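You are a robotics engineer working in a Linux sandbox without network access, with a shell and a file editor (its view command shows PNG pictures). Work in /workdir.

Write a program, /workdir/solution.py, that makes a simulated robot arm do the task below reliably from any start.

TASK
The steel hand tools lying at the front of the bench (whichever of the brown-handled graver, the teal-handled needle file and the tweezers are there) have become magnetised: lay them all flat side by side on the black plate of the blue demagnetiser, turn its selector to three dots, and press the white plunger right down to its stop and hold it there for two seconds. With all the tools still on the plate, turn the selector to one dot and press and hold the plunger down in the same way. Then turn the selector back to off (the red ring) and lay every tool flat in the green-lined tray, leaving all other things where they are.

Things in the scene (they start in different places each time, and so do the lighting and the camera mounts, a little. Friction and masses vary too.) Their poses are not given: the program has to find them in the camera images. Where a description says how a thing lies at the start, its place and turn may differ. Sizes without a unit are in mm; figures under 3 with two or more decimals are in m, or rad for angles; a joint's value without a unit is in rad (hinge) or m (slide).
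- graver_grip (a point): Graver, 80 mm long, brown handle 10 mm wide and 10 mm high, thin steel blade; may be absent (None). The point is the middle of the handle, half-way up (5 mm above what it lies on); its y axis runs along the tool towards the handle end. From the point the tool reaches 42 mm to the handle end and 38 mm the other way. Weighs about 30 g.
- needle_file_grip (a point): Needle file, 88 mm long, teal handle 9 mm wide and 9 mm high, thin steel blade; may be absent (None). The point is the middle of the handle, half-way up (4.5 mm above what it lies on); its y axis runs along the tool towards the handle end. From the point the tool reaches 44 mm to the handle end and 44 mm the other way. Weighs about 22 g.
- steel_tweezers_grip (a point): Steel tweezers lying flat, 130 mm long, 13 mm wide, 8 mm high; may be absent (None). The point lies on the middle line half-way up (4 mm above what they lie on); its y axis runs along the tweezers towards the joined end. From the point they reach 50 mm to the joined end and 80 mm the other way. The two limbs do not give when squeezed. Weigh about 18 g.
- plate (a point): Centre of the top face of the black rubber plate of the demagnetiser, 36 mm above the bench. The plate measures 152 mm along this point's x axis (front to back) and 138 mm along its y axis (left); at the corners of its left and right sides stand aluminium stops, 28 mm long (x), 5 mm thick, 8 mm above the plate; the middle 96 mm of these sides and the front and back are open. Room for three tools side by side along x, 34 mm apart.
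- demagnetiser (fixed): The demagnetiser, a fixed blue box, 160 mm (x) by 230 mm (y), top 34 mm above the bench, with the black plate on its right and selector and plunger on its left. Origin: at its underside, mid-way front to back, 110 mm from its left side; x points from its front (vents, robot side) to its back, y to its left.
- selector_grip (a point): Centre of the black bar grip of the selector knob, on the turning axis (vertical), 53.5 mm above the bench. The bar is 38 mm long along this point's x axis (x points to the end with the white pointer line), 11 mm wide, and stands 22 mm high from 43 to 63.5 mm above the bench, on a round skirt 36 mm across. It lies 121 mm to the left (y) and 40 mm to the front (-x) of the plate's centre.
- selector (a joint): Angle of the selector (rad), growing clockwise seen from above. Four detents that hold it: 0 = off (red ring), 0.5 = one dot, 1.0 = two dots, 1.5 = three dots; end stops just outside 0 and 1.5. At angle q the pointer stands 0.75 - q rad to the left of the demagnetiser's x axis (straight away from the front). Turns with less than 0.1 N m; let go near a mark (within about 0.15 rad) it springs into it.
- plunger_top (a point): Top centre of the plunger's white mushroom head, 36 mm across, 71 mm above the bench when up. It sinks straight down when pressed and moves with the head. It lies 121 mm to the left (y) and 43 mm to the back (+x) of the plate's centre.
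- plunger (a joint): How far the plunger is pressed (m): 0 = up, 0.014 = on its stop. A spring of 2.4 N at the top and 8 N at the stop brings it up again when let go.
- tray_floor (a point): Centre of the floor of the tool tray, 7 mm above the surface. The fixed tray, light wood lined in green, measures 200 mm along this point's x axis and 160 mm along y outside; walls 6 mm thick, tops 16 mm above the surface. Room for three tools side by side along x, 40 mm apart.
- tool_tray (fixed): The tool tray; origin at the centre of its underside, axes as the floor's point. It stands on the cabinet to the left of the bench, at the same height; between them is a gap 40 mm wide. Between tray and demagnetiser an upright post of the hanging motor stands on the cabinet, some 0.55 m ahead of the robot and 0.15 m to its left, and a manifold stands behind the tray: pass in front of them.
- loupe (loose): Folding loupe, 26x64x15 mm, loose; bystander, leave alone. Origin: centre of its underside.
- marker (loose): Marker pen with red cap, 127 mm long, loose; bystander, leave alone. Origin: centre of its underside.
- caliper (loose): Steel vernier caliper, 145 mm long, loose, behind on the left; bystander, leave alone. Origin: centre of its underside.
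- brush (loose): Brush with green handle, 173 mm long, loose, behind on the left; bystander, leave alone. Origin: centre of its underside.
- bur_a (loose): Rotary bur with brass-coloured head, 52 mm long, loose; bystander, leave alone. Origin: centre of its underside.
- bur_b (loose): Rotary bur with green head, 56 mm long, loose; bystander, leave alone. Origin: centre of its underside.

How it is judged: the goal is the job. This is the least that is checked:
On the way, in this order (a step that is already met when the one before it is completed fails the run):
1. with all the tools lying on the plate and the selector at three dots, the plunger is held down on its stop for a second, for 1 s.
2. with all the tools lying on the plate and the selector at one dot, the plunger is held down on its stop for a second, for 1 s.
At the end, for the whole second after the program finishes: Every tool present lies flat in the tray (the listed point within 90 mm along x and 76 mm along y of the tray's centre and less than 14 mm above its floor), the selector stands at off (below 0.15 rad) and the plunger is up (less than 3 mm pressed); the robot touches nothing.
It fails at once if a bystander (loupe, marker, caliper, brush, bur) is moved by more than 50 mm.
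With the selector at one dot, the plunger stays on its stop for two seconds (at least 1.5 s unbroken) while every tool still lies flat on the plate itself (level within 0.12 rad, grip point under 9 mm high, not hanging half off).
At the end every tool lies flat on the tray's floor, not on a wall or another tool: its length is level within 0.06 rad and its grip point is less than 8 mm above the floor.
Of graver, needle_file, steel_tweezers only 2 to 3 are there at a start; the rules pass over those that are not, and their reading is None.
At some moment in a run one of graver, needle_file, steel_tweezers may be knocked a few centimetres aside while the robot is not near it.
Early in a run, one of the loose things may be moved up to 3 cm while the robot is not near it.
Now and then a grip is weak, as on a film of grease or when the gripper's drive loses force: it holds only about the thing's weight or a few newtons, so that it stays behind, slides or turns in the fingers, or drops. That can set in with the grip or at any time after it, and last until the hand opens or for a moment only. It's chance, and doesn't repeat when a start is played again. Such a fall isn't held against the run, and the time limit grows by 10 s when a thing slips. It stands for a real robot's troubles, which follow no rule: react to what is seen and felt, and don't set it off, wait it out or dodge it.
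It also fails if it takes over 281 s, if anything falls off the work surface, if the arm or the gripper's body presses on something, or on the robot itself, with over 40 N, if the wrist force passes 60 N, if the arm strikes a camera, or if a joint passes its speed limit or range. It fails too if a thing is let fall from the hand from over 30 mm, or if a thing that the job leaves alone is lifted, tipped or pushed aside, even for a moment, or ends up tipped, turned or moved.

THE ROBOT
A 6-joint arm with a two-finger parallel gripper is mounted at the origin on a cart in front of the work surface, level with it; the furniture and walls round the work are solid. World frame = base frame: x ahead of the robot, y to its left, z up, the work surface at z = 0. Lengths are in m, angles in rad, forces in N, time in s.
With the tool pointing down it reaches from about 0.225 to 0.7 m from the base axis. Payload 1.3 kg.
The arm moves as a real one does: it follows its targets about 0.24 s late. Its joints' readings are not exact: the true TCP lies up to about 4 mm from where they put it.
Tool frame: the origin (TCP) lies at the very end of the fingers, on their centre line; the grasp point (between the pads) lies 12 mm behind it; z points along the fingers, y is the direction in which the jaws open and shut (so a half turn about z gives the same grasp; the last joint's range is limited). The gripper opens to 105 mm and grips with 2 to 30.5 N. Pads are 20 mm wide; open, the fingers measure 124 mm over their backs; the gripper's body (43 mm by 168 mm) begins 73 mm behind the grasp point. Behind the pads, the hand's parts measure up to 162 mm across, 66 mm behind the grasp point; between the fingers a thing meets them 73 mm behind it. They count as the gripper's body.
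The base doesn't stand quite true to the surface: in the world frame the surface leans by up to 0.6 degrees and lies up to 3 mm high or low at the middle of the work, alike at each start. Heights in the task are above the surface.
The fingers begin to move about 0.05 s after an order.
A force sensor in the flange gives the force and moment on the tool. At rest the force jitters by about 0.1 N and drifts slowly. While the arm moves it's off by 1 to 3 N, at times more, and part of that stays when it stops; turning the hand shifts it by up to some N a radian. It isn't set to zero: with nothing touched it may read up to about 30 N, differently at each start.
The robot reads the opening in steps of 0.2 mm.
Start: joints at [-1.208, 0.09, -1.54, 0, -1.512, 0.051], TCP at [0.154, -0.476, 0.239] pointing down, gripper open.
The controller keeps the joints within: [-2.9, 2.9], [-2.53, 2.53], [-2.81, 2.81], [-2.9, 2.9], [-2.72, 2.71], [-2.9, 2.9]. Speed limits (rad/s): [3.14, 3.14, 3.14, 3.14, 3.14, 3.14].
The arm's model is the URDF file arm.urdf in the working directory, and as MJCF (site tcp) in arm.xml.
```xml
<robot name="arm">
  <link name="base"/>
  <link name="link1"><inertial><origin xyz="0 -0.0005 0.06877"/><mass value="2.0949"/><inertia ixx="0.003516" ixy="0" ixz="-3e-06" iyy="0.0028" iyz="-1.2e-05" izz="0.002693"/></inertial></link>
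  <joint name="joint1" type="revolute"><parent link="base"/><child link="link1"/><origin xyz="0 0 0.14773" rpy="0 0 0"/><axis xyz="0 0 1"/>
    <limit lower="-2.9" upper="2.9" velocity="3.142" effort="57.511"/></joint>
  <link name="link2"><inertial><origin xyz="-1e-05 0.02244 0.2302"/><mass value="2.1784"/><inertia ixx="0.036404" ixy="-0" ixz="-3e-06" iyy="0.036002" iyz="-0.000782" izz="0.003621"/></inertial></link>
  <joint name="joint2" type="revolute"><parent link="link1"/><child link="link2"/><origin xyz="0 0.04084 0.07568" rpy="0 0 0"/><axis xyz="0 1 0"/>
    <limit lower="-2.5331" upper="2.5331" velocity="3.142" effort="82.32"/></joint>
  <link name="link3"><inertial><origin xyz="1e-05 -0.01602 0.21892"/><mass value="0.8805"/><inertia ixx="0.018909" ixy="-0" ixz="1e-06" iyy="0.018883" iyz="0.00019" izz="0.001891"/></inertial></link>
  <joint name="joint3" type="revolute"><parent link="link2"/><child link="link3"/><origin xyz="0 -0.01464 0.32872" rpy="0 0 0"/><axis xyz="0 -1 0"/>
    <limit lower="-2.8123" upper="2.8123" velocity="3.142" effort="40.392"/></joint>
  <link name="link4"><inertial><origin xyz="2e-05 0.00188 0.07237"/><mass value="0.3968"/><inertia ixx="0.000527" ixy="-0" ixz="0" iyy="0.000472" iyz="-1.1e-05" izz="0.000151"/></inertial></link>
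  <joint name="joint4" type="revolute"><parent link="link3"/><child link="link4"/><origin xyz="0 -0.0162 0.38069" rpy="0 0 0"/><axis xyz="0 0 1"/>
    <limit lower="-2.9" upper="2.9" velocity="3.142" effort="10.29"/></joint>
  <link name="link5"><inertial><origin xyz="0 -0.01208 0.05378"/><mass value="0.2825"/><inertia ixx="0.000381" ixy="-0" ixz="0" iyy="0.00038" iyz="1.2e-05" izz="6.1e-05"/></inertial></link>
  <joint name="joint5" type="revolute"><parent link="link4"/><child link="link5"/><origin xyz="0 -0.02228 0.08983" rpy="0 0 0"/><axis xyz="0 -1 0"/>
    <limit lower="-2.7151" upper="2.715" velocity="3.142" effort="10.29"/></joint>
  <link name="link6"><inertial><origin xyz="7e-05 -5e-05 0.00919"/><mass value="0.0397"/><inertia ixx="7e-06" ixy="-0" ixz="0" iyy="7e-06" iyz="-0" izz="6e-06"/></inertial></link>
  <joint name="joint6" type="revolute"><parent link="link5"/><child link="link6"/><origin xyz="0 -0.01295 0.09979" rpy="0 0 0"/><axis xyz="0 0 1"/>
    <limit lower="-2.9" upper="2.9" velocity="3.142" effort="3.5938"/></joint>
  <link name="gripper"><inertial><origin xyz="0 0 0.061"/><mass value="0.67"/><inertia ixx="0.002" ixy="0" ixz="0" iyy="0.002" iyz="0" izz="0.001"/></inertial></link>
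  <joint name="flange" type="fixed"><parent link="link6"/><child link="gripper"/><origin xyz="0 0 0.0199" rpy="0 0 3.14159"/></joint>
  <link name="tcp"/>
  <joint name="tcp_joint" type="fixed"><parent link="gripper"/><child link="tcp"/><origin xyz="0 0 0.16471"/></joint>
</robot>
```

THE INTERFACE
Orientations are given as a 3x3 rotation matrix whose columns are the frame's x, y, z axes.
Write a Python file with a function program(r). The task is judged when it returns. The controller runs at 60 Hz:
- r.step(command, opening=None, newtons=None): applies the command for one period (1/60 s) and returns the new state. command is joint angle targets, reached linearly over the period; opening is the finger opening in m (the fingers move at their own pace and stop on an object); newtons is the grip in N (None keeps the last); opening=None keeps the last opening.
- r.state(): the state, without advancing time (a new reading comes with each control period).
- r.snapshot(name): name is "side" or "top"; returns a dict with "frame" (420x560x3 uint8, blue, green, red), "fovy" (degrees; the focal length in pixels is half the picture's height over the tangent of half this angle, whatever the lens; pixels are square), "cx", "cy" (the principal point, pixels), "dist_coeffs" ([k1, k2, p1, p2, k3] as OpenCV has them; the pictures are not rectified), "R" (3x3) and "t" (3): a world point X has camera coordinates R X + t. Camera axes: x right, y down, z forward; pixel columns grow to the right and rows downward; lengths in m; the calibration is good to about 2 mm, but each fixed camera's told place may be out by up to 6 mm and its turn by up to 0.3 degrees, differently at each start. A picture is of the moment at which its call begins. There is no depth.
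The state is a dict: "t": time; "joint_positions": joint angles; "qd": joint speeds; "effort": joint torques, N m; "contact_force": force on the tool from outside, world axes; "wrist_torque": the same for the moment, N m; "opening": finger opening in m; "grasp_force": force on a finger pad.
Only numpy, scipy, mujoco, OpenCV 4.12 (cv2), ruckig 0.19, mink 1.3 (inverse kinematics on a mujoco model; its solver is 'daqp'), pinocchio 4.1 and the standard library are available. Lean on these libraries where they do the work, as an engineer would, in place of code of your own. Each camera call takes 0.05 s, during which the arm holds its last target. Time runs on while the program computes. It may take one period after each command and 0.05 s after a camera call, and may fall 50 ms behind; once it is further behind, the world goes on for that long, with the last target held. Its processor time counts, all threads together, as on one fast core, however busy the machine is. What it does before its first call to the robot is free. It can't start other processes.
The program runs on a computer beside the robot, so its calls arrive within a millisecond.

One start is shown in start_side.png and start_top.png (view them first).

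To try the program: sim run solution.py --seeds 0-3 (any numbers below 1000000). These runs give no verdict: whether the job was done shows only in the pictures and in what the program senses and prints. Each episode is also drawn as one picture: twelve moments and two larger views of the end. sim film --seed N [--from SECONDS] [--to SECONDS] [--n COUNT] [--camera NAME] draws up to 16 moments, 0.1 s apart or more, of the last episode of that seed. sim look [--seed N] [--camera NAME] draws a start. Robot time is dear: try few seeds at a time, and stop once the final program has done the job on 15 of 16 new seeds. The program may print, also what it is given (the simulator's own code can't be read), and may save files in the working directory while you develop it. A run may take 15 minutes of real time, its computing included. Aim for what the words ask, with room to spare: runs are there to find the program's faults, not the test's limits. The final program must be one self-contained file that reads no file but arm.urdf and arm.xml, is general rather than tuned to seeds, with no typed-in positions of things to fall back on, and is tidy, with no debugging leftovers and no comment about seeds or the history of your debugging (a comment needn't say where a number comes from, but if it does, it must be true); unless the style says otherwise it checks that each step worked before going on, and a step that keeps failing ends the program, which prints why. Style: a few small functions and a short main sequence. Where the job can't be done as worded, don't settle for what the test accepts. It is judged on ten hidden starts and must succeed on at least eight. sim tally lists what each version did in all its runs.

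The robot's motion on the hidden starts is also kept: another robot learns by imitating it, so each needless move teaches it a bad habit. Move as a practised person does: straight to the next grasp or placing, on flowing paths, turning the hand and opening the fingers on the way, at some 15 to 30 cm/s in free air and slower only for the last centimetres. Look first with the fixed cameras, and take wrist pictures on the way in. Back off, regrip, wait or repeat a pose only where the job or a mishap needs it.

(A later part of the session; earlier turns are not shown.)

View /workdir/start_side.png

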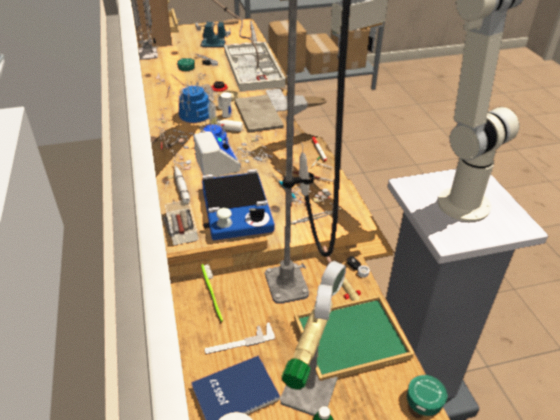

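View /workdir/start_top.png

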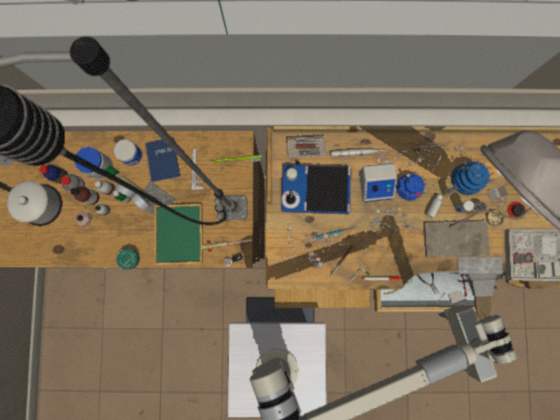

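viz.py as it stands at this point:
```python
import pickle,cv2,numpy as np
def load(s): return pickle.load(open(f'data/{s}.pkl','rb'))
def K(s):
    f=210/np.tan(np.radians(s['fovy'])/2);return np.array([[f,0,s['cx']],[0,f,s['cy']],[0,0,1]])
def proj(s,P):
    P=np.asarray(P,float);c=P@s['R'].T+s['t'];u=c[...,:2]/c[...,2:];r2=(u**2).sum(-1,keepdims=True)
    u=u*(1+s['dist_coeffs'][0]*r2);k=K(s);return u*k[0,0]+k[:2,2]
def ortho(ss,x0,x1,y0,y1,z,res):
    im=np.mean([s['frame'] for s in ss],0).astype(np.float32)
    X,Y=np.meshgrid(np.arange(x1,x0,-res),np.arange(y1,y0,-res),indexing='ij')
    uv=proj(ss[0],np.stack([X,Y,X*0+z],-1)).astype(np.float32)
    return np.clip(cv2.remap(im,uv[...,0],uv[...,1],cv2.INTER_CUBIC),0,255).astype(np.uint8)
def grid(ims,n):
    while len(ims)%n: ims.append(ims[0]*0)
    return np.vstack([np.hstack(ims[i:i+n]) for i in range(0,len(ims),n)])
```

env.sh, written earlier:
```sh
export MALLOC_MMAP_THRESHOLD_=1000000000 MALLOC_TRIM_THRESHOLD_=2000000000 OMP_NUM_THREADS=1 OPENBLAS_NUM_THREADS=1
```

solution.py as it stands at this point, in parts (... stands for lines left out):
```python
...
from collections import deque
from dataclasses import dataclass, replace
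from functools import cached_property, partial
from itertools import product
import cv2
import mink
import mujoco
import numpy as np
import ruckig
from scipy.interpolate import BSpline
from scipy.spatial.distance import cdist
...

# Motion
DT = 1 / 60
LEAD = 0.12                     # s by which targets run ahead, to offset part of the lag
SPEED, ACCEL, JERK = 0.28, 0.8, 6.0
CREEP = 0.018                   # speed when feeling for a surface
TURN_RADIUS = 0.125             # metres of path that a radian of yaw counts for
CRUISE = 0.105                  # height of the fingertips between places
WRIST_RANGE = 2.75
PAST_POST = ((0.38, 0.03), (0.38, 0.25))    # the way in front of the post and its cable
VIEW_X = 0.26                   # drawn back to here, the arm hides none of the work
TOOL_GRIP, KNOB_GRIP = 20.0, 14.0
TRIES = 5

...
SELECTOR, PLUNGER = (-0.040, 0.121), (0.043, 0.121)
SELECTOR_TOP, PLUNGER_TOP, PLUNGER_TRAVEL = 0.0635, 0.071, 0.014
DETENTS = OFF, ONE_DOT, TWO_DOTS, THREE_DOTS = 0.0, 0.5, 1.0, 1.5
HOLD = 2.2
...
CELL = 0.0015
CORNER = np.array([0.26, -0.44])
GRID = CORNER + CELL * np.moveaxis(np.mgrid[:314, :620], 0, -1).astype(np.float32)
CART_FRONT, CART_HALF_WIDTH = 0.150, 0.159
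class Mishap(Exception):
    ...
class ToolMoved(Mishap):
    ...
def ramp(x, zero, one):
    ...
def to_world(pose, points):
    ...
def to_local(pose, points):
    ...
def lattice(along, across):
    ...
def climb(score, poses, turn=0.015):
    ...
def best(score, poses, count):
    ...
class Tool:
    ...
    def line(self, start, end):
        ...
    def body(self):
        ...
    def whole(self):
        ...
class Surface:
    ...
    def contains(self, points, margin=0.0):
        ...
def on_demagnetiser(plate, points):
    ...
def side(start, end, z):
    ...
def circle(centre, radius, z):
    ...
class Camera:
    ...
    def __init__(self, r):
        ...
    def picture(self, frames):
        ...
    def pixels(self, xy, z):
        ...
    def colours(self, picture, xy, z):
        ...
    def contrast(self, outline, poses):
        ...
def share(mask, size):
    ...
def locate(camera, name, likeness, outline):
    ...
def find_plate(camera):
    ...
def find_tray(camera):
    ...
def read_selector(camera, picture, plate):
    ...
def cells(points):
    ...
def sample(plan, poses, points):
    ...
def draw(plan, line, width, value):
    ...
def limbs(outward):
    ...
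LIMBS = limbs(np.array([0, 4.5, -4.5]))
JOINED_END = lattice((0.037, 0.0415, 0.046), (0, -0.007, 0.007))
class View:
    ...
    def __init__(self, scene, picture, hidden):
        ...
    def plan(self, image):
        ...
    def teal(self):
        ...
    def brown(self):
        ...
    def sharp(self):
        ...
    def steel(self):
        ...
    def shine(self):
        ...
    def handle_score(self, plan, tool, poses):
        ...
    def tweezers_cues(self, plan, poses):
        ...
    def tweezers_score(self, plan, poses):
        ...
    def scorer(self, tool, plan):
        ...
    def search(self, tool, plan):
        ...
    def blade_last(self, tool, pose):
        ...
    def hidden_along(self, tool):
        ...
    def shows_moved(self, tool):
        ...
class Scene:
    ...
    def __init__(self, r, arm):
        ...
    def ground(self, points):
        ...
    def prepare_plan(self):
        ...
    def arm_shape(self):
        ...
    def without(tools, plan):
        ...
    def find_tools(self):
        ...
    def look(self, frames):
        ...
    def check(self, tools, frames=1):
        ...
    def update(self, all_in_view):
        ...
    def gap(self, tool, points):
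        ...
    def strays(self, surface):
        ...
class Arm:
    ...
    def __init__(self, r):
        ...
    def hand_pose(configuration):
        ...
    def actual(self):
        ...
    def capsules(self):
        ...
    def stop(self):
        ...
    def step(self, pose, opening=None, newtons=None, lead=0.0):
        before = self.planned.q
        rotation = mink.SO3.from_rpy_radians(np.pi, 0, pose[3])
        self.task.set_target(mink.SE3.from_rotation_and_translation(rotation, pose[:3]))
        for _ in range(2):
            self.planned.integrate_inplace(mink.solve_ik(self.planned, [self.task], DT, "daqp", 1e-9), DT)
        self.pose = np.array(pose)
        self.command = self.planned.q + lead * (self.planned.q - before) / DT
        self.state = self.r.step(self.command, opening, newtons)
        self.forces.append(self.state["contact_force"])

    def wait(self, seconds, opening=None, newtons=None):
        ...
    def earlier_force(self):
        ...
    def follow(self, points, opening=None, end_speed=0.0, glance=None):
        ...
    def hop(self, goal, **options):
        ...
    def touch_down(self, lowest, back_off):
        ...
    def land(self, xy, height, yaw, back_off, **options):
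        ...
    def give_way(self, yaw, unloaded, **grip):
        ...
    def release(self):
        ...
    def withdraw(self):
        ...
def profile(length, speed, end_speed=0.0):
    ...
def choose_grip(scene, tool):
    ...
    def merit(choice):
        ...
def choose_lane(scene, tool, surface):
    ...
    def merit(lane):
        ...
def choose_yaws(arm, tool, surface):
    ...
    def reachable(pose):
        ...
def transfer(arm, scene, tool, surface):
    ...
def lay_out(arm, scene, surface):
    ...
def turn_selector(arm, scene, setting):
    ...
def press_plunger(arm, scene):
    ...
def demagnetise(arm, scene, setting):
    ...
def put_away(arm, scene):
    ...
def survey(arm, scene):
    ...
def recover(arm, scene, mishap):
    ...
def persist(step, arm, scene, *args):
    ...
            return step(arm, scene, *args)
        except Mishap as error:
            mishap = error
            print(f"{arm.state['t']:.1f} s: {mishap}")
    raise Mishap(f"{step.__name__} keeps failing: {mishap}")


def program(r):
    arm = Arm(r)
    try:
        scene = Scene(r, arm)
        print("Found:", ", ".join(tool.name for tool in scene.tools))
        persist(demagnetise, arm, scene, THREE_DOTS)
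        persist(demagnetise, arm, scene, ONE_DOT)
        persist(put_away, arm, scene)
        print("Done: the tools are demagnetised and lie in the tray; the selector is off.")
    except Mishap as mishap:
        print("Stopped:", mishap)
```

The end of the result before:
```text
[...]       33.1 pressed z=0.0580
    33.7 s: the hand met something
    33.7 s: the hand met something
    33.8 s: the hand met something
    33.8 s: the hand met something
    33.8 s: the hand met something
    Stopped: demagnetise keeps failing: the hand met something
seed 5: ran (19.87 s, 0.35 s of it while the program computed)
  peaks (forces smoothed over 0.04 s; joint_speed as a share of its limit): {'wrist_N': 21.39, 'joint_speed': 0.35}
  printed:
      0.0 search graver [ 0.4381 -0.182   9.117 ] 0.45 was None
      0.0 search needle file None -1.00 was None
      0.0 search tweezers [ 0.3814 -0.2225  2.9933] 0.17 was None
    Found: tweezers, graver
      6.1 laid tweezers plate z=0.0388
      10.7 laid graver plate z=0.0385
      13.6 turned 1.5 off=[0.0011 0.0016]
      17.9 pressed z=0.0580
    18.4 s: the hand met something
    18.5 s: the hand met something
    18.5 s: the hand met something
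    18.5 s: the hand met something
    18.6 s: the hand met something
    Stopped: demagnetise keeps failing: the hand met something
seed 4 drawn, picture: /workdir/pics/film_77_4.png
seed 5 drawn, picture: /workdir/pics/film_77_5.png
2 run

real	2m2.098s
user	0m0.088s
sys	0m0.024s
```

```bash
cd /workdir; . ./env.sh; cat > lg.py <<'E'
import pickle,sys,numpy as np
L,P,_=pickle.load(open(f'data/run{sys.argv[1]}.pk','rb'))
for a in sys.argv[2:]:
    t0,t1,k=map(float,a.split(':'));M=L[(L[:,0]>=t0)&(L[:,0]<=t1)];print()
    for r in M[::int(k)]:print('%6.2f | %6.1f %6.1f %6.1f %5.2f | %6.1f %6.1f %6.1f %5.2f | %5.1f %5.1f %5.1f | %5.1f %4.1f'%(r[0],*r[1:4]*1e3,r[4],*r[5:8]*1e3,r[8],*(r[9:12]-M[0,9:12]),r[12]*1e3,r[13]))
E
python3 lg.py 4 2.6:6.8:3 17.9:19.2:4 27:33.7:6; python3 -c "
from viz import *
cv2.imwrite('pics/a.png',np.hstack([ortho(load(71)[c],.27,.55,-.40,.04,.004,.0006) for c in('top','side')]))"
```

View /workdir/pics/film_77_4.png

View /workdir/pics/a.png

```text

  2.60 |  353.7 -228.4    8.0 -2.52 |  356.3 -230.6   20.2 -2.52 |   0.0   0.0   0.0 |  30.0  0.0
  2.65 |  353.7 -228.4    7.0 -2.52 |  356.1 -230.3   15.9 -2.52 |   0.4  -0.2   0.7 |  30.0  0.0
  2.70 |  353.7 -228.4    6.1 -2.52 |  355.7 -230.1   12.8 -2.52 |   0.6  -0.3  -0.0 |  30.0  0.0
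  2.75 |  353.7 -228.4    5.2 -2.52 |  355.4 -229.8   10.7 -2.52 |   0.5   0.0   0.6 |  30.0  0.0
  2.80 |  353.7 -228.4    4.3 -2.52 |  355.2 -229.7    9.0 -2.52 |   0.5  -0.3   0.7 |  30.0  0.0
  2.85 |  353.7 -228.4    3.4 -2.52 |  355.0 -229.5    7.5 -2.52 |   0.6   0.2   0.4 |  30.0  0.0
  2.90 |  353.7 -228.4    2.5 -2.52 |  354.8 -229.3    6.1 -2.52 |   0.8  -0.0   0.9 |  30.0  0.0
  2.95 |  353.7 -228.4    1.6 -2.52 |  354.6 -229.1    4.8 -2.52 |   0.7   0.2   0.4 |  30.0  0.0
  3.00 |  353.7 -228.4    0.7 -2.52 |  354.4 -228.9    3.6 -2.52 |   0.5  -0.1   0.2 |  30.0  0.0
  3.05 |  353.7 -228.4   -0.2 -2.52 |  354.3 -228.9    2.7 -2.52 |  -2.4   1.6   6.6 |  30.0  2.9
  3.10 |  353.7 -228.4    3.7 -2.52 |  354.3 -228.9    2.6 -2.52 |  -4.4   2.8  14.6 |  30.0  7.1
  3.15 |  353.7 -228.4    3.7 -2.52 |  354.3 -228.9    2.6 -2.52 |  -4.4   2.9  14.5 |  30.0  7.0
  3.20 |  353.7 -228.4    3.7 -2.52 |  354.3 -228.9    2.6 -2.52 |  -4.6   2.6  14.4 |  30.0  7.0
  3.25 |  353.7 -228.4    3.7 -2.52 |  354.8 -229.4    2.7 -2.52 |   2.3  -3.4   3.7 |  27.3  1.8
  3.30 |  353.7 -228.4    3.7 -2.52 |  354.8 -229.4    2.6 -2.52 |   2.4  -2.5   4.0 |  19.1  1.5
  3.35 |  353.7 -228.4    3.7 -2.52 |  354.7 -229.4    2.6 -2.52 |   2.3  -1.2   3.4 |  11.7 20.0
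  3.40 |  353.7 -228.4    3.7 -2.52 |  354.5 -229.2    2.6 -2.52 |   3.4  -1.6   3.0 |  11.7 20.1
  3.45 |  353.7 -228.4    3.7 -2.52 |  354.3 -229.1    2.6 -2.52 |   3.7  -2.1   3.3 |  11.7 20.0
  3.50 |  353.7 -228.4    3.7 -2.52 |  354.1 -228.9    2.6 -2.52 |   3.5  -1.9   3.1 |  11.7 20.1
  3.55 |  353.7 -228.4    3.7 -2.52 |  353.4 -228.5    2.6 -2.52 |   0.9  -0.0   6.2 |  11.9  9.6
  3.60 |  353.7 -228.4    4.1 -2.52 |  353.4 -228.4    2.6 -2.52 |   1.5  -0.4   6.1 |  12.2  7.4
  3.65 |  353.7 -228.4    5.7 -2.52 |  353.2 -228.4    2.6 -2.52 |   1.3  -0.3   5.3 |  12.2  6.7
  3.70 |  353.7 -228.4    9.2 -2.52 |  352.6 -227.9    2.7 -2.52 |   0.9  -0.3   1.0 |  11.9  5.3
  3.75 |  353.7 -228.4   14.6 -2.52 |  351.7 -227.3    3.7 -2.52 |   1.1  -0.1  -0.1 |  11.9  6.4
  3.80 |  353.8 -228.4   22.0 -2.52 |  350.8 -226.8    6.3 -2.52 |   0.5  -0.4  -0.8 |  11.9  6.7
  3.85 |  353.9 -228.4   31.4 -2.52 |  349.7 -226.1   10.7 -2.52 |   0.2   0.0  -1.1 |  11.9  6.7
  3.90 |  354.5 -228.4   42.8 -2.51 |  349.4 -226.0   17.7 -2.52 |  -0.2  -0.1  -2.0 |  11.9  6.7
  3.95 |  356.0 -228.2   55.5 -2.50 |  349.8 -226.1   26.8 -2.52 |  -0.4  -0.2  -1.4 |  11.9  6.7
  4.00 |  359.3 -227.9   68.0 -2.46 |  350.8 -226.1   37.7 -2.51 |  -0.2  -1.2  -1.5 |  11.9  6.7
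  4.05 |  364.9 -227.4   78.0 -2.40 |  352.9 -226.2   49.8 -2.49 |  -0.4  -0.3  -1.7 |  11.9  6.7
  4.10 |  372.0 -226.7   84.8 -2.32 |  357.0 -226.3   61.7 -2.45 |  -0.2  -0.7  -1.2 |  11.9  6.7
  4.15 |  379.7 -225.9   89.4 -2.23 |  362.9 -226.3   71.9 -2.39 |  -0.9  -2.0  -0.6 |  11.9  6.7
  4.20 |  387.6 -225.2   92.6 -2.14 |  370.0 -226.1   80.9 -2.32 |  -0.1  -1.7   0.1 |  11.9  6.7
  4.25 |  395.6 -224.4   95.0 -2.05 |  377.7 -225.7   87.7 -2.24 |  -0.8  -1.7  -0.9 |  11.9  6.7
  4.30 |  403.6 -223.7   96.9 -1.96 |  385.4 -225.0   92.2 -2.15 |  -0.2  -2.1  -1.7 |  11.9  6.7
  4.35 |  411.7 -222.9   98.3 -1.87 |  393.1 -224.2   95.1 -2.07 |  -1.2  -2.3  -0.8 |  11.9  6.7
  4.40 |  419.8 -222.1   99.5 -1.78 |  400.9 -223.3   97.2 -1.98 |  -1.2  -2.9   0.3 |  11.9  6.7
  4.45 |  427.9 -221.3  100.5 -1.69 |  408.8 -222.5   98.8 -1.89 |  -1.3  -3.7  -0.2 |  11.9  6.7
  4.50 |  436.0 -220.6  101.3 -1.60 |  416.7 -221.7  100.1 -1.80 |  -0.9  -3.4  -0.4 |  11.9  6.7
  4.55 |  444.1 -219.8  101.9 -1.51 |  424.8 -220.9  101.2 -1.71 |  -0.9  -3.2  -1.1 |  11.9  6.7
  4.60 |  452.2 -219.0  102.3 -1.42 |  432.8 -220.1  102.0 -1.62 |  -0.9  -4.3  -0.9 |  11.9  6.7
  4.65 |  460.3 -218.2  102.6 -1.33 |  440.9 -219.3  102.7 -1.53 |   0.4  -4.8  -0.3 |  11.9  6.7
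  4.70 |  468.5 -217.5  102.8 -1.24 |  449.0 -218.6  103.2 -1.43 |   0.0  -5.5   0.1 |  11.9  6.7
  4.75 |  476.6 -216.7  102.8 -1.14 |  457.1 -217.8  103.6 -1.34 |   0.5  -6.4   0.4 |  11.9  6.7
  4.80 |  484.7 -215.9  102.7 -1.05 |  465.2 -217.0  103.8 -1.25 |   0.2  -6.7   0.9 |  11.9  6.7
  4.85 |  492.8 -215.1  102.5 -0.96 |  473.4 -216.3  103.9 -1.16 |   1.0  -5.9   1.3 |  11.9  6.7
  4.90 |  500.9 -214.4  102.1 -0.87 |  481.5 -215.5  103.9 -1.07 |   1.3  -6.6  -0.3 |  11.9  6.7
  4.95 |  509.0 -213.6  101.6 -0.78 |  489.6 -214.7  103.7 -0.98 |   0.2  -6.5  -0.0 |  11.9  6.7
  5.00 |  517.2 -212.8  100.9 -0.69 |  497.7 -214.0  103.4 -0.89 |   1.2  -6.7   0.2 |  11.9  6.7
  5.05 |  525.3 -212.0  100.0 -0.60 |  505.9 -213.2  103.0 -0.80 |   2.0  -6.5  -0.9 |  11.9  6.7
  5.10 |  533.3 -211.3   98.9 -0.51 |  514.0 -212.5  102.4 -0.71 |   2.3  -6.8  -0.7 |  11.9  6.7
  5.15 |  541.4 -210.5   97.4 -0.42 |  522.1 -211.7  101.6 -0.62 |   2.4  -6.4  -0.0 |  11.9  6.7
  5.20 |  549.5 -209.7   95.4 -0.33 |  530.3 -211.0  100.5 -0.53 |   2.7  -8.2  -0.8 |  11.9  6.7
  5.25 |  557.4 -209.0   92.5 -0.24 |  538.4 -210.2   99.1 -0.43 |   4.2  -8.1  -0.5 |  11.9  6.7
  5.30 |  564.9 -208.2   87.8 -0.15 |  546.5 -209.5   97.2 -0.34 |   3.7  -7.6   0.3 |  11.9  6.7
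  5.35 |  570.9 -207.7   80.3 -0.09 |  554.6 -208.8   94.3 -0.26 |   3.5  -8.6   0.1 |  11.9  6.7
  5.40 |  574.0 -207.4   70.6 -0.05 |  561.7 -208.1   89.8 -0.18 |   4.6  -8.1   0.5 |  11.9  6.7
  5.45 |  575.0 -207.3   61.5 -0.04 |  567.7 -207.6   82.8 -0.12 |   5.2  -8.5  -0.3 |  11.9  6.7
  5.50 |  575.3 -207.2   54.3 -0.04 |  571.0 -207.1   74.0 -0.08 |   6.0  -8.2   0.2 |  11.9  6.7
  5.55 |  575.3 -207.2   49.1 -0.04 |  572.4 -206.8   65.4 -0.06 |   5.2  -7.7  -0.9 |  11.9  6.7
  5.60 |  575.3 -207.2   45.8 -0.04 |  574.3 -207.0   59.1 -0.05 |   6.1  -7.4   0.1 |  11.9  6.7
  5.65 |  575.3 -207.2   44.0 -0.04 |  575.2 -207.2   54.1 -0.04 |   6.1  -7.8  -0.2 |  11.9  6.7
  5.70 |  575.3 -207.2   43.0 -0.04 |  575.5 -207.3   50.2 -0.04 |   6.0  -8.3   0.6 |  11.9  6.7
  5.75 |  575.3 -207.2   42.1 -0.04 |  575.5 -207.3   47.4 -0.04 |   5.8  -7.9   0.1 |  11.9  6.7
  5.80 |  575.3 -207.2   41.2 -0.04 |  575.6 -207.4   45.6 -0.04 |   5.7  -8.2   0.3 |  11.9  6.7
  5.85 |  575.3 -207.2   40.3 -0.04 |  575.7 -207.4   44.2 -0.04 |   5.4  -8.0   0.4 |  11.9  6.7
  5.90 |  575.3 -207.2   39.4 -0.04 |  575.8 -207.4   43.0 -0.04 |   5.6  -8.3   0.6 |  11.9  6.7
  5.95 |  575.3 -207.2   38.5 -0.04 |  575.8 -207.4   41.8 -0.04 |   5.3  -8.2   0.2 |  11.9  6.7
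  6.00 |  575.3 -207.2   37.6 -0.04 |  575.7 -207.4   40.6 -0.04 |   5.8  -8.1   0.1 |  11.9  6.7
  6.05 |  575.3 -207.2   36.7 -0.04 |  575.6 -207.4   39.5 -0.04 |   6.0  -7.8   0.1 |  11.9  6.7
  6.10 |  575.3 -207.2   35.8 -0.04 |  575.6 -207.3   38.6 -0.04 |   4.3  -7.0   4.1 |  11.9  8.5
  6.15 |  575.3 -207.2   38.9 -0.04 |  576.0 -207.5   38.5 -0.04 |   5.0  -7.5   5.2 |  11.9  7.4
  6.20 |  575.3 -207.2   38.9 -0.04 |  576.1 -207.5   38.5 -0.04 |   5.0  -7.5   5.6 |  12.2  6.9
  6.25 |  575.3 -207.2   38.9 -0.04 |  576.1 -207.5   38.5 -0.04 |   4.7  -7.9   5.4 |  12.2  6.8
  6.30 |  575.3 -207.2   38.9 -0.04 |  576.2 -206.8   38.5 -0.04 |   3.7  -2.5   8.1 |  14.6  3.9
  6.35 |  575.3 -207.2   38.9 -0.04 |  576.5 -204.8   38.5 -0.04 |   3.1   0.8  10.2 |  20.8  5.1
  6.40 |  575.3 -207.2   38.9 -0.04 |  576.5 -203.6   38.5 -0.04 |   2.9   0.5  11.4 |  23.6  5.5
  6.45 |  575.3 -207.2   38.9 -0.04 |  576.6 -203.1   38.5 -0.03 |   2.8   0.5  10.9 |  24.3  5.5
  6.50 |  575.3 -207.2   39.1 -0.04 |  576.6 -202.9   38.5 -0.03 |   2.8   0.5  10.8 |  24.8  5.4
  6.55 |  575.3 -207.2   40.2 -0.04 |  576.6 -202.9   38.5 -0.03 |   3.2  -0.2  10.5 |  24.8  5.3
  6.60 |  575.3 -207.2   42.9 -0.04 |  576.5 -202.9   38.6 -0.03 |   4.8  -0.3   9.7 |  24.8  4.7
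  6.65 |  575.3 -207.2   47.6 -0.04 |  576.4 -203.0   38.6 -0.03 |   7.8  -4.1   5.4 |  24.8  2.6
  6.70 |  575.2 -207.2   54.3 -0.04 |  574.8 -203.4   38.9 -0.03 |   6.2  -8.7  -0.7 |  25.0  0.0
  6.75 |  574.8 -203.4   38.9 -0.03 |  572.7 -203.3   40.7 -0.03 |   4.9  -7.7  -0.5 |  25.0  0.0
  6.80 |  574.8 -203.4   39.2 -0.03 |  573.2 -203.8   43.1 -0.03 |   5.8  -7.7   0.2 |  25.0  0.0

 17.91 |  412.3  -78.5    5.5  0.68 |  413.2  -79.0    9.8  0.67 |   0.0   0.0   0.0 |  30.0  0.0
 17.98 |  412.3  -78.5    4.3  0.68 |  413.2  -78.9    7.9  0.68 |   0.2  -0.5   0.1 |  30.0  0.0
 18.04 |  412.3  -78.5    3.1  0.68 |  413.2  -78.9    6.4  0.68 |   0.1  -1.0   0.5 |  30.0  0.0
 18.11 |  412.3  -78.5    1.9  0.68 |  413.0  -78.8    4.9  0.68 |   0.7  -0.4   0.4 |  30.0  0.0
 18.18 |  412.3  -78.5    0.7  0.68 |  412.8  -78.7    3.4  0.68 |   0.2  -1.1   0.3 |  30.0  0.0
 18.24 |  412.3  -78.5   -0.5  0.68 |  412.6  -78.7    1.9  0.68 |   0.3  -0.9   0.1 |  30.0  0.0
 18.31 |  412.3  -78.5    2.3  0.68 |  412.6  -78.7    1.2  0.68 |  -5.1   0.5  12.6 |  30.0  6.3
 18.38 |  412.3  -78.5    2.3  0.68 |  412.6  -78.7    1.2  0.68 |  -5.3   0.2  13.2 |  30.0  6.6
 18.44 |  412.3  -78.5    2.3  0.68 |  412.6  -78.7    1.2  0.68 |  -4.8  -0.2  12.9 |  30.0  6.4
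 18.51 |  412.3  -78.5    2.3  0.68 |  413.2  -79.1    1.2  0.68 |   2.2  -3.1   3.3 |  22.3  1.6
 18.57 |  412.3  -78.5    2.3  0.68 |  413.1  -79.1    1.2  0.68 |   0.8  -2.1   3.0 |   9.2  5.2
 18.64 |  412.3  -78.5    2.3  0.68 |  412.9  -79.0    1.2  0.68 |   2.3  -1.8   2.1 |   8.9 20.1
 18.71 |  412.3  -78.5    2.3  0.68 |  412.7  -78.9    1.2  0.68 |   2.6  -1.6   2.3 |   8.9 20.1
 18.77 |  412.3  -78.5    2.3  0.68 |  412.0  -78.6    1.2  0.68 |   0.1  -0.7   5.6 |   9.2 13.8
 18.84 |  412.3  -78.5    3.2  0.68 |  411.8  -78.5    1.2  0.68 |   0.3  -0.5   5.2 |   9.2  3.7
 18.91 |  412.3  -78.5    6.7  0.68 |  411.2  -78.4    1.2  0.68 |   0.6  -0.9   2.0 |   9.2  1.1
 18.98 |  412.3  -78.5   13.7  0.68 |  410.0  -78.1    2.5  0.68 |   0.4  -1.0  -0.7 |   9.2  0.3
 19.04 |  412.3  -78.5   24.3  0.68 |  408.4  -77.9    6.6  0.68 |   0.1  -0.7  -0.9 |   9.2  0.6
 19.11 |  412.6  -78.6   38.4  0.67 |  407.6  -77.8   14.6  0.68 |  -0.1  -0.8  -2.3 |   4.0  0.0
 19.18 |  412.5  -78.8   66.6  0.67 |  408.1  -77.9   26.5  0.68 |   0.2  -0.1  -1.4 |   1.0  0.0

 27.01 |  554.4  -47.4   51.5  0.71 |  555.4  -48.8   53.0  0.71 |   0.0   0.0   0.0 |  10.9 14.0
 27.11 |  554.4  -47.4   51.5  0.71 |  555.5  -48.8   52.9  0.71 |  -0.4  -1.1   1.4 |  10.9 14.0
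 27.21 |  554.4  -47.4   51.5  0.69 |  555.4  -48.8   52.9  0.71 |   0.0  -1.6   2.1 |  10.9 14.0
 27.31 |  554.4  -47.4   51.5  0.61 |  555.4  -48.8   52.9  0.70 |  -0.3  -1.1   1.9 |  10.9 14.0
 27.41 |  554.4  -47.4   51.5  0.48 |  555.3  -48.6   52.9  0.67 |  -1.0  -0.5   2.6 |  10.9 14.0
 27.51 |  554.4  -47.4   51.5  0.32 |  555.0  -48.2   52.9  0.59 |  -2.4   0.0   3.5 |  10.9 14.0
 27.61 |  554.4  -47.4   51.5  0.16 |  554.7  -47.6   52.9  0.48 |  -5.7   0.4   5.6 |  10.9 14.0
 27.71 |  554.4  -47.4   51.5 -0.00 |  554.3  -46.8   52.9  0.35 |  -6.3   1.6   6.5 |  10.9 14.0
 27.81 |  554.4  -47.4   51.5 -0.16 |  554.1  -46.0   52.9  0.20 |  -8.9   3.3   8.8 |  10.9 14.0
 27.91 |  554.4  -47.4   51.5 -0.32 |  554.0  -45.0   52.8  0.04 |  -9.8   4.7  10.0 |  10.9 14.0
 28.01 |  554.4  -47.5   51.5 -0.48 |  554.1  -44.0   52.8 -0.11 | -10.9   5.9   9.6 |  10.9 14.0
 28.11 |  554.4  -47.5   51.5 -0.63 |  554.2  -43.1   52.8 -0.27 |  -8.9   8.1   7.8 |  10.9 14.0
 28.21 |  554.4  -47.5   51.5 -0.74 |  554.5  -42.2   52.8 -0.43 |  -8.2   9.2   6.4 |  10.9 14.0
 28.31 |  554.4  -47.5   51.5 -0.78 |  554.9  -41.4   52.8 -0.56 |  -6.5   9.3   6.4 |  10.9 14.0
 28.41 |  554.4  -47.5   51.5 -0.79 |  555.3  -40.9   52.8 -0.66 |  -6.0  11.0   5.9 |  10.9 14.0
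 28.51 |  554.4  -47.5   51.5 -0.79 |  555.5  -40.6   52.8 -0.72 |  -5.9  11.1   4.4 |  10.9 14.0
 28.61 |  554.4  -47.5   51.5 -0.79 |  555.6  -40.5   52.8 -0.75 |  -5.8  11.4   4.5 |  10.9 14.0
 28.71 |  554.4  -47.5   51.5 -0.79 |  555.6  -40.7   52.7 -0.77 |  -4.7   5.5   0.5 |  11.7  1.7
 28.81 |  554.4  -47.5   51.5 -0.79 |  553.9  -43.2   50.7 -0.78 |  -5.7   2.3  -3.0 |  22.8  0.0
 28.91 |  554.4  -47.5   51.6 -0.79 |  553.5  -44.9   50.3 -0.78 |  -5.6   2.2  -3.0 |  24.8  0.0
 29.01 |  554.4  -47.5   54.1 -0.79 |  553.4  -46.1   50.3 -0.78 |  -5.8   2.7  -3.0 |  25.0  0.0
 29.11 |  554.4  -47.5   63.7 -0.79 |  552.3  -46.7   50.4 -0.79 |  -2.1   2.9  -5.2 |  25.0  1.4
 29.21 |  555.6  -47.5   81.3 -0.79 |  551.1  -45.9   55.8 -0.79 |   1.0   8.6 -13.0 |  25.0  4.7
 29.31 |  570.1  -48.0   99.7 -0.79 |  551.4  -47.0   72.4 -0.79 |  -7.6   0.8  -3.5 |  24.1  0.0
 29.41 |  597.5  -49.0  103.9 -0.79 |  568.8  -47.7   94.6 -0.79 |  -6.5   1.8  -1.6 |   7.7  0.0
 29.51 |  622.9  -49.9  101.9 -0.79 |  595.2  -48.8  104.1 -0.79 |  -5.8   1.1  -3.0 |   1.0  0.0
 29.61 |  636.4  -50.4   91.0 -0.79 |  619.6  -49.8  102.4 -0.79 |  -5.6   2.5  -2.3 |   0.5  0.0
 29.71 |  637.2  -50.4   80.5 -0.79 |  632.3  -50.3   91.8 -0.79 |  -4.5   1.9  -2.3 |   0.5  0.0
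 29.81 |  637.3  -50.4   76.4 -0.79 |  634.3  -50.4   80.7 -0.79 |  -5.8   1.7  -3.5 |   0.5  0.0
 29.91 |  637.3  -50.4   73.9 -0.79 |  635.7  -50.5   76.9 -0.79 |  -6.0   1.6  -2.8 |   0.5  0.0
 30.01 |  637.3  -50.4   71.4 -0.79 |  636.5  -50.6   75.9 -0.79 |  -6.1   1.8  -2.2 |   0.5  0.0
 30.11 |  637.3  -50.4   68.9 -0.79 |  637.3  -50.6   74.7 -0.79 |  -6.3   2.1  -2.6 |   0.5  0.0
 30.21 |  637.3  -50.4   66.4 -0.79 |  638.1  -50.7   73.2 -0.79 |  -6.0   2.1  -2.9 |   0.5  0.0
 30.31 |  637.3  -50.4   63.9 -0.79 |  638.5  -50.7   71.7 -0.79 |  -8.3   2.1  -0.6 |   0.5  1.2
 30.41 |  637.3  -50.4   61.4 -0.79 |  638.5  -50.7   69.3 -0.79 |  -8.2   2.4  -0.1 |   0.5  1.6
 30.51 |  637.3  -50.4   59.0 -0.79 |  638.5  -50.7   66.7 -0.79 |  -8.1   2.4   2.0 |   0.5  2.2
 30.61 |  637.3  -50.4   56.8 -0.79 |  638.5  -50.8   64.1 -0.79 |  -8.1   2.3   2.9 |   0.5  2.7
 30.71 |  637.3  -50.4   54.8 -0.79 |  638.5  -50.8   61.9 -0.79 |  -8.2   1.8   3.6 |   0.5  3.1
 30.81 |  637.3  -50.4   53.1 -0.79 |  638.5  -50.8   60.0 -0.79 |  -9.1   1.8   4.7 |   0.5  3.5
 30.91 |  637.3  -50.4   51.6 -0.79 |  638.5  -50.8   58.3 -0.79 |  -9.4   2.4   4.5 |   0.5  3.8
 31.01 |  637.3  -50.4   51.2 -0.79 |  638.6  -50.8   58.1 -0.79 | -13.1   2.7   9.6 |   0.5  6.2
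 31.11 |  637.3  -50.4   51.2 -0.79 |  638.6  -50.8   58.1 -0.79 | -14.9   2.8  12.6 |   0.5  7.8
 31.21 |  637.3  -50.4   51.2 -0.79 |  638.6  -50.8   58.0 -0.79 | -16.2   3.0  14.0 |   0.5  8.5
 31.31 |  637.3  -50.4   51.2 -0.79 |  638.7  -50.8   58.0 -0.79 | -17.1   2.8  14.8 |   0.5  8.8
 31.41 |  637.3  -50.4   51.2 -0.79 |  638.7  -50.8   58.0 -0.79 | -17.1   3.2  15.5 |   0.5  9.0
 31.51 |  637.3  -50.4   51.2 -0.79 |  638.7  -50.8   58.0 -0.79 | -17.4   3.1  15.6 |   0.5  9.1
 31.61 |  637.3  -50.4   51.2 -0.79 |  638.7  -50.8   58.0 -0.79 | -17.3   3.3  15.4 |   0.5  9.1
 31.71 |  637.3  -50.4   51.2 -0.79 |  638.7  -50.8   58.0 -0.79 | -17.5   3.5  15.6 |   0.5  9.1
 31.81 |  637.3  -50.4   51.2 -0.79 |  638.7  -50.8   58.0 -0.79 | -17.6   3.4  15.6 |   0.5  9.2
 31.91 |  637.3  -50.4   51.2 -0.79 |  638.7  -50.8   58.0 -0.79 | -17.6   3.0  15.5 |   0.5  9.2
 32.01 |  637.3  -50.4   51.2 -0.79 |  638.7  -50.8   58.0 -0.79 | -17.7   3.0  15.3 |   0.5  9.2
 32.11 |  637.3  -50.4   51.2 -0.79 |  638.7  -50.8   58.0 -0.79 | -17.6   3.0  15.3 |   0.5  9.2
 32.21 |  637.3  -50.4   51.2 -0.79 |  638.7  -50.8   58.0 -0.79 | -17.3   3.2  15.8 |   0.5  9.2
 32.31 |  637.3  -50.4   51.2 -0.79 |  638.7  -50.8   58.0 -0.79 | -17.2   3.2  15.4 |   0.5  9.2
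 32.41 |  637.3  -50.4   51.2 -0.79 |  638.7  -50.8   58.0 -0.79 | -17.1   3.2  15.6 |   0.5  9.2
 32.51 |  637.3  -50.4   51.2 -0.79 |  638.7  -50.8   58.0 -0.79 | -17.6   3.2  15.5 |   0.5  9.2
 32.61 |  637.3  -50.4   51.2 -0.79 |  638.7  -50.8   58.0 -0.79 | -17.7   3.0  15.3 |   0.5  9.2
 32.71 |  637.3  -50.4   51.2 -0.79 |  638.7  -50.8   58.0 -0.79 | -17.5   3.4  15.3 |   0.5  9.2
 32.81 |  637.3  -50.4   51.2 -0.79 |  638.7  -50.8   58.0 -0.79 | -17.5   3.1  15.4 |   0.5  9.2
 32.91 |  637.3  -50.4   51.2 -0.79 |  638.7  -50.8   58.0 -0.79 | -17.7   3.3  15.6 |   0.5  9.2
 33.01 |  637.3  -50.4   51.2 -0.79 |  638.7  -50.8   58.0 -0.79 | -17.4   3.1  15.4 |   0.5  9.2
 33.11 |  637.3  -50.4   51.2 -0.79 |  638.7  -50.8   58.0 -0.79 | -17.3   3.1  15.3 |   0.5  9.2
 33.46 |  637.3  -50.4   51.4 -0.79 |  638.7  -50.8   58.0 -0.79 | -17.4   3.4  15.0 |   0.5  9.2
 33.56 |  637.3  -50.4   55.5 -0.79 |  638.7  -50.8   58.0 -0.79 | -17.2   3.1  15.3 |   0.5  9.2
 33.66 |  637.1  -50.4   67.1 -0.79 |  638.5  -50.8   58.2 -0.79 |  -8.2   2.7   8.1 |   0.5  5.5
```

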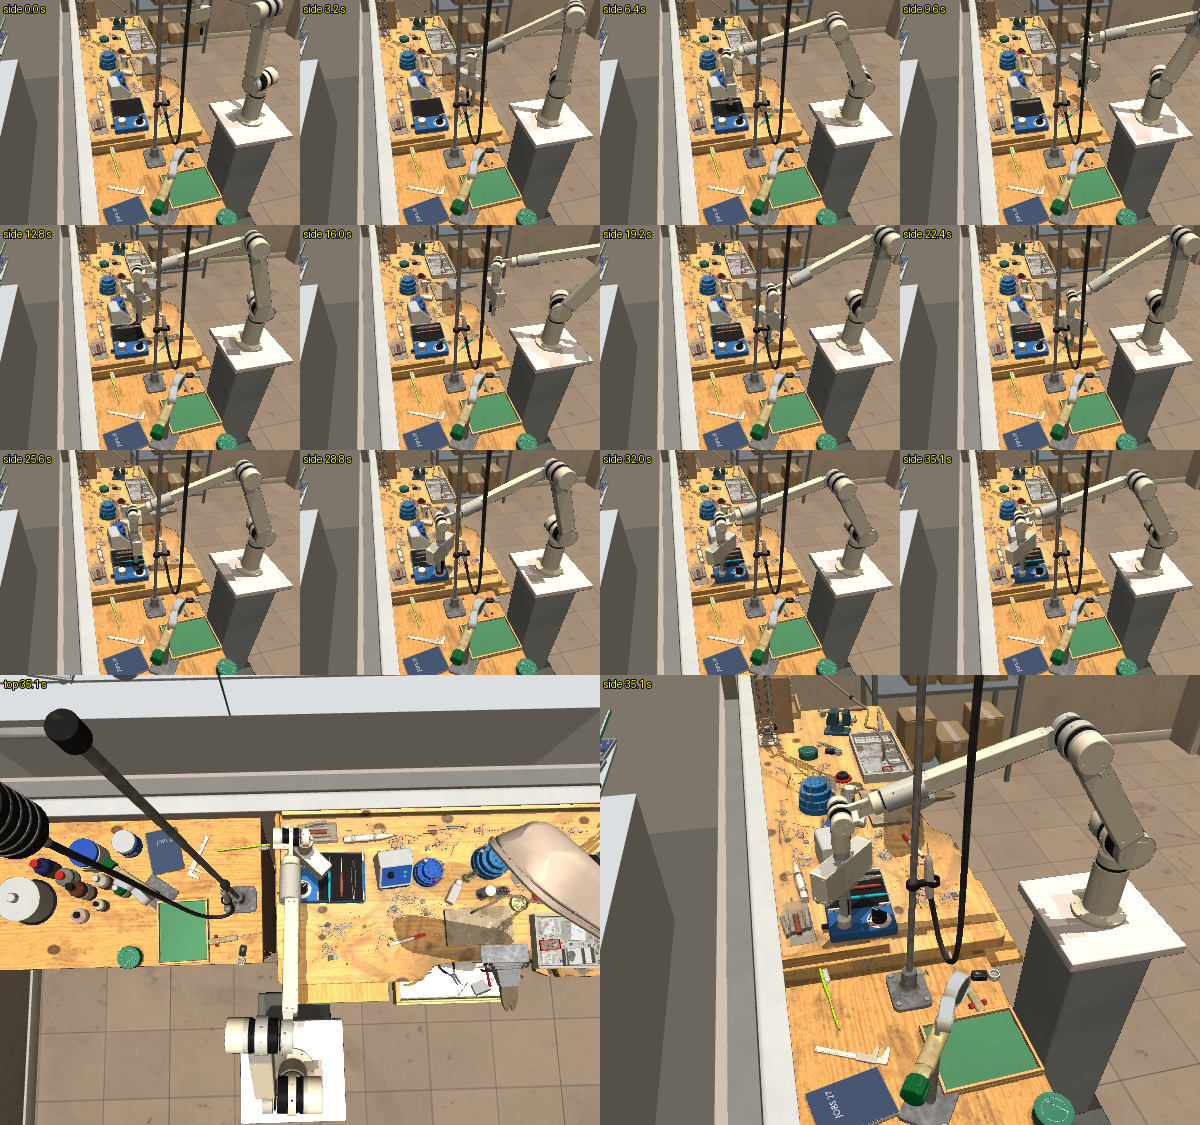

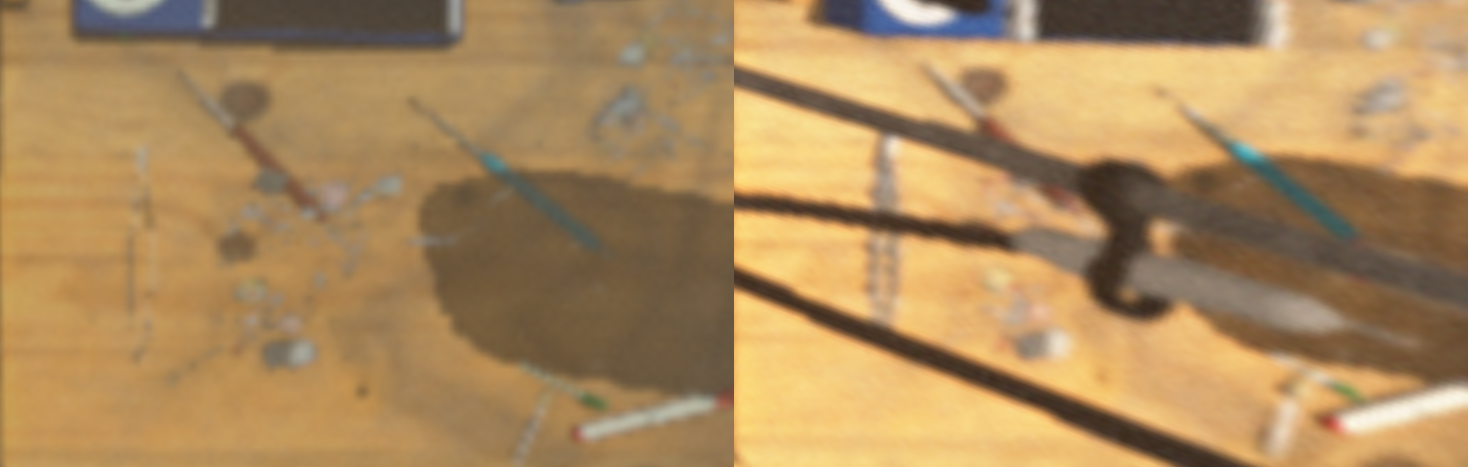

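```bash
cd /workdir; . ./env.sh; python3 - <<'E'
import pickle,numpy as np
for s in(4,5):
    L,P,_=pickle.load(open(f'data/run{s}.pk','rb'));h=(L[:,12]>.006)&(L[:,12]<.014);print([(round(r[0],1),round(r[13])) for r in L[h][::25].tolist()])
t=open('solution.py').read()+'''
def program(r):
    arm=Arm(r)
    for xy,h in(((.33,-.03),0),((.48,-.23),0),((.58,-.17),.036)):
      for up,frac in((.004,.6),(.007,.6),(.010,.8)):
        arm.hop((*xy,h+.007,0),end_speed=CREEP,opening=.03)
        while arm.forces[-1][2]-arm.earlier_force()[2]<2.5: arm.step(arm.pose-(0,0,CREEP*DT,0),lead=LEAD)
        f0=arm.earlier_force()[2];z=arm.actual()[2];pk=0;t=arm.state['t'];o=[]
        for i in range(30):
            f=arm.forces[-1][2]-f0;pk=max(pk,f)
            if f<frac*pk:break
            arm.step((*xy,z+up,0))
        for k in range(8):
            for _ in range(4):arm.step((*xy,z+.0015,0))
            o.append('%.1f/%.0f'%((arm.actual()[2]-z)*1e3,arm.forces[-1][2]-f0))
        print(xy,up,'z %.4f peak %.1f n %d'%(z,pk,i),*o)
'''
open('probe.py','w').write(t.replace('rotation, pose[:3])','rotation, np.array(pose[:3]))').replace('CRUISE = 0.105','CRUISE = 0.08'))
E
python3 lg.py 5 11.6:13.7:6; sim run probe.py --seeds 3
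```

```text
[(3.3, 2), (3.8, 6), (4.2, 7), (4.6, 7), (5.0, 7), (5.4, 7), (5.8, 7), (6.2, 7), (11.7, 6), (12.1, 7), (12.5, 7), (12.9, 7), (13.3, 7), (13.8, 7), (18.9, 3), (22.9, 20), (23.4, 20), (23.8, 20), (24.2, 20), (24.6, 20), (25.0, 21), (27.0, 14), (27.4, 14), (27.9, 14), (28.3, 14), (28.7, 14)]
[(3.5, 2), (4.0, 20), (4.4, 20), (4.8, 20), (5.2, 20), (5.6, 20), (8.4, 21), (8.8, 20), (9.2, 20), (9.6, 20), (10.0, 20), (10.4, 22), (12.4, 14), (12.8, 14), (13.2, 14)]

 11.60 |  563.4  -55.2   77.1 -0.21 |  569.9  -71.3   98.5 -0.18 |   0.0   0.0   0.0 |  32.0  0.0
 11.70 |  563.2  -54.4   61.1 -0.22 |  566.9  -59.3   83.7 -0.20 |   0.3  -0.8  -0.3 |  32.0  0.0
 11.80 |  563.2  -54.4   53.1 -0.22 |  566.1  -56.6   69.6 -0.21 |  -0.2  -1.9  -1.1 |  32.0  0.0
 11.90 |  563.2  -54.4   51.5 -0.22 |  564.8  -56.0   59.0 -0.22 |   0.6  -2.0  -1.6 |  32.0  0.0
 12.00 |  563.2  -54.4   51.5 -0.22 |  564.2  -55.7   54.6 -0.22 |   0.7  -1.6  -1.1 |  29.5  0.0
 12.10 |  563.2  -54.4   51.5 -0.22 |  564.5  -53.6   53.6 -0.22 |   2.9  11.6  -0.6 |  10.9  5.6
 12.20 |  563.2  -54.2   51.5 -0.22 |  564.6  -53.5   53.5 -0.22 |   1.1   1.0   0.7 |  10.9 14.0
 12.30 |  563.2  -54.2   51.5 -0.22 |  564.6  -53.5   53.5 -0.22 |  -0.4   1.9   2.7 |  10.9 14.0
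 12.40 |  563.2  -54.2   51.5 -0.22 |  564.6  -53.5   53.5 -0.22 |  -0.7   2.1   4.5 |  10.9 14.0
 12.50 |  563.3  -54.1   51.5 -0.22 |  564.6  -53.5   53.5 -0.22 |  -0.9   2.0   4.5 |  10.9 14.0
 12.60 |  563.3  -54.0   51.5 -0.26 |  564.6  -53.5   53.5 -0.22 |  -0.8   2.1   4.5 |  10.9 14.0
 12.70 |  563.3  -54.0   51.5 -0.36 |  564.6  -53.4   53.5 -0.23 |  -0.8   2.3   4.3 |  10.9 14.0
 12.80 |  563.3  -53.9   51.5 -0.50 |  564.6  -53.3   53.5 -0.28 |   0.1   2.6   4.3 |  10.9 14.0
 12.90 |  563.4  -53.8   51.5 -0.62 |  564.7  -53.1   53.5 -0.37 |   0.2   3.8   2.8 |  10.9 14.0
 13.00 |  563.5  -53.7   51.5 -0.70 |  564.8  -52.8   53.5 -0.47 |   0.6   4.2   2.7 |  10.9 14.0
 13.10 |  563.6  -53.5   51.5 -0.72 |  565.0  -52.5   53.5 -0.57 |   1.3   5.8   3.8 |  10.9 14.0
 13.20 |  563.9  -53.3   51.5 -0.72 |  565.1  -52.3   53.5 -0.64 |   2.4   5.7   3.7 |  10.9 14.0
 13.30 |  564.1  -53.0   51.5 -0.72 |  565.1  -52.2   53.5 -0.68 |   2.4   5.0   5.1 |  10.9 14.0
 13.40 |  564.3  -52.8   51.5 -0.72 |  565.2  -52.2   53.5 -0.70 |   2.4   4.6   6.0 |  10.9 14.0
 13.50 |  564.3  -52.8   51.5 -0.72 |  564.1  -52.8   51.7 -0.71 |   1.5   0.5  -0.9 |  18.4  0.0
 13.60 |  564.3  -52.8   51.5 -0.72 |  563.6  -52.8   50.3 -0.71 |   1.2   0.5  -1.2 |  24.3  0.0
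 13.70 |  564.3  -52.8   52.1 -0.72 |  563.6  -52.8   50.2 -0.71 |   1.6   0.5  -1.5 |  24.8  0.0
seed 3: ran (22.22 s)
  peaks (forces smoothed over 0.04 s; joint_speed as a share of its limit): {'wrist_N': 13.86, 'joint_speed': 0.25}
  printed:
    (0.33, -0.03) 0.004 z 0.0004 peak 14.5 n 11 0.1/3 0.1/3 0.1/2 0.1/1 0.2/-0 0.4/-0 0.6/-0 0.8/-0
    (0.33, -0.03) 0.007 z 0.0004 peak 14.2 n 8 0.1/1 0.1/0 0.2/0 0.2/-0 0.4/0 0.7/0 0.9/-0 1.0/-0
    (0.33, -0.03) 0.01 z 0.0004 peak 13.7 n 6 0.2/-1 0.3/-0 0.3/-0 0.3/-0 0.5/-0 0.7/-0 0.9/-0 1.0/-0
    (0.48, -0.23) 0.004 z 0.0030 peak 9.8 n 13 0.0/3 0.0/3 0.1/4 0.1/2 0.1/1 0.1/1 0.2/0 0.2/-0
    (0.48, -0.23) 0.007 z 0.0030 peak 9.9 n 10 0.1/1 0.1/2 0.1/2 0.1/1 0.1/0 0.2/0 0.4/-0 0.6/-0
    (0.48, -0.23) 0.01 z 0.0030 peak 9.4 n 6 0.0/2 0.1/2 0.1/2 0.1/2 0.1/1 0.1/0 0.2/-0 0.4/-1
    (0.58, -0.17) 0.004 z 0.0383 peak 5.8 n 14 0.0/2 0.0/2 0.0/2 0.0/2 0.0/2 0.0/2 0.1/1 0.1/1
    (0.58, -0.17) 0.007 z 0.0383 peak 5.7 n 11 0.1/2 0.1/2 0.1/2 0.1/2 0.1/1 0.1/1 0.2/-0 0.2/-0
    (0.58, -0.17) 0.01 z 0.0383 peak 5.8 n 7 0.1/2 0.1/2 0.1/2 0.1/2 0.1/2 0.1/1 0.1/1 0.1/0
seed 3 drawn, picture: /workdir/pics/film_78_3.png
1 run
```

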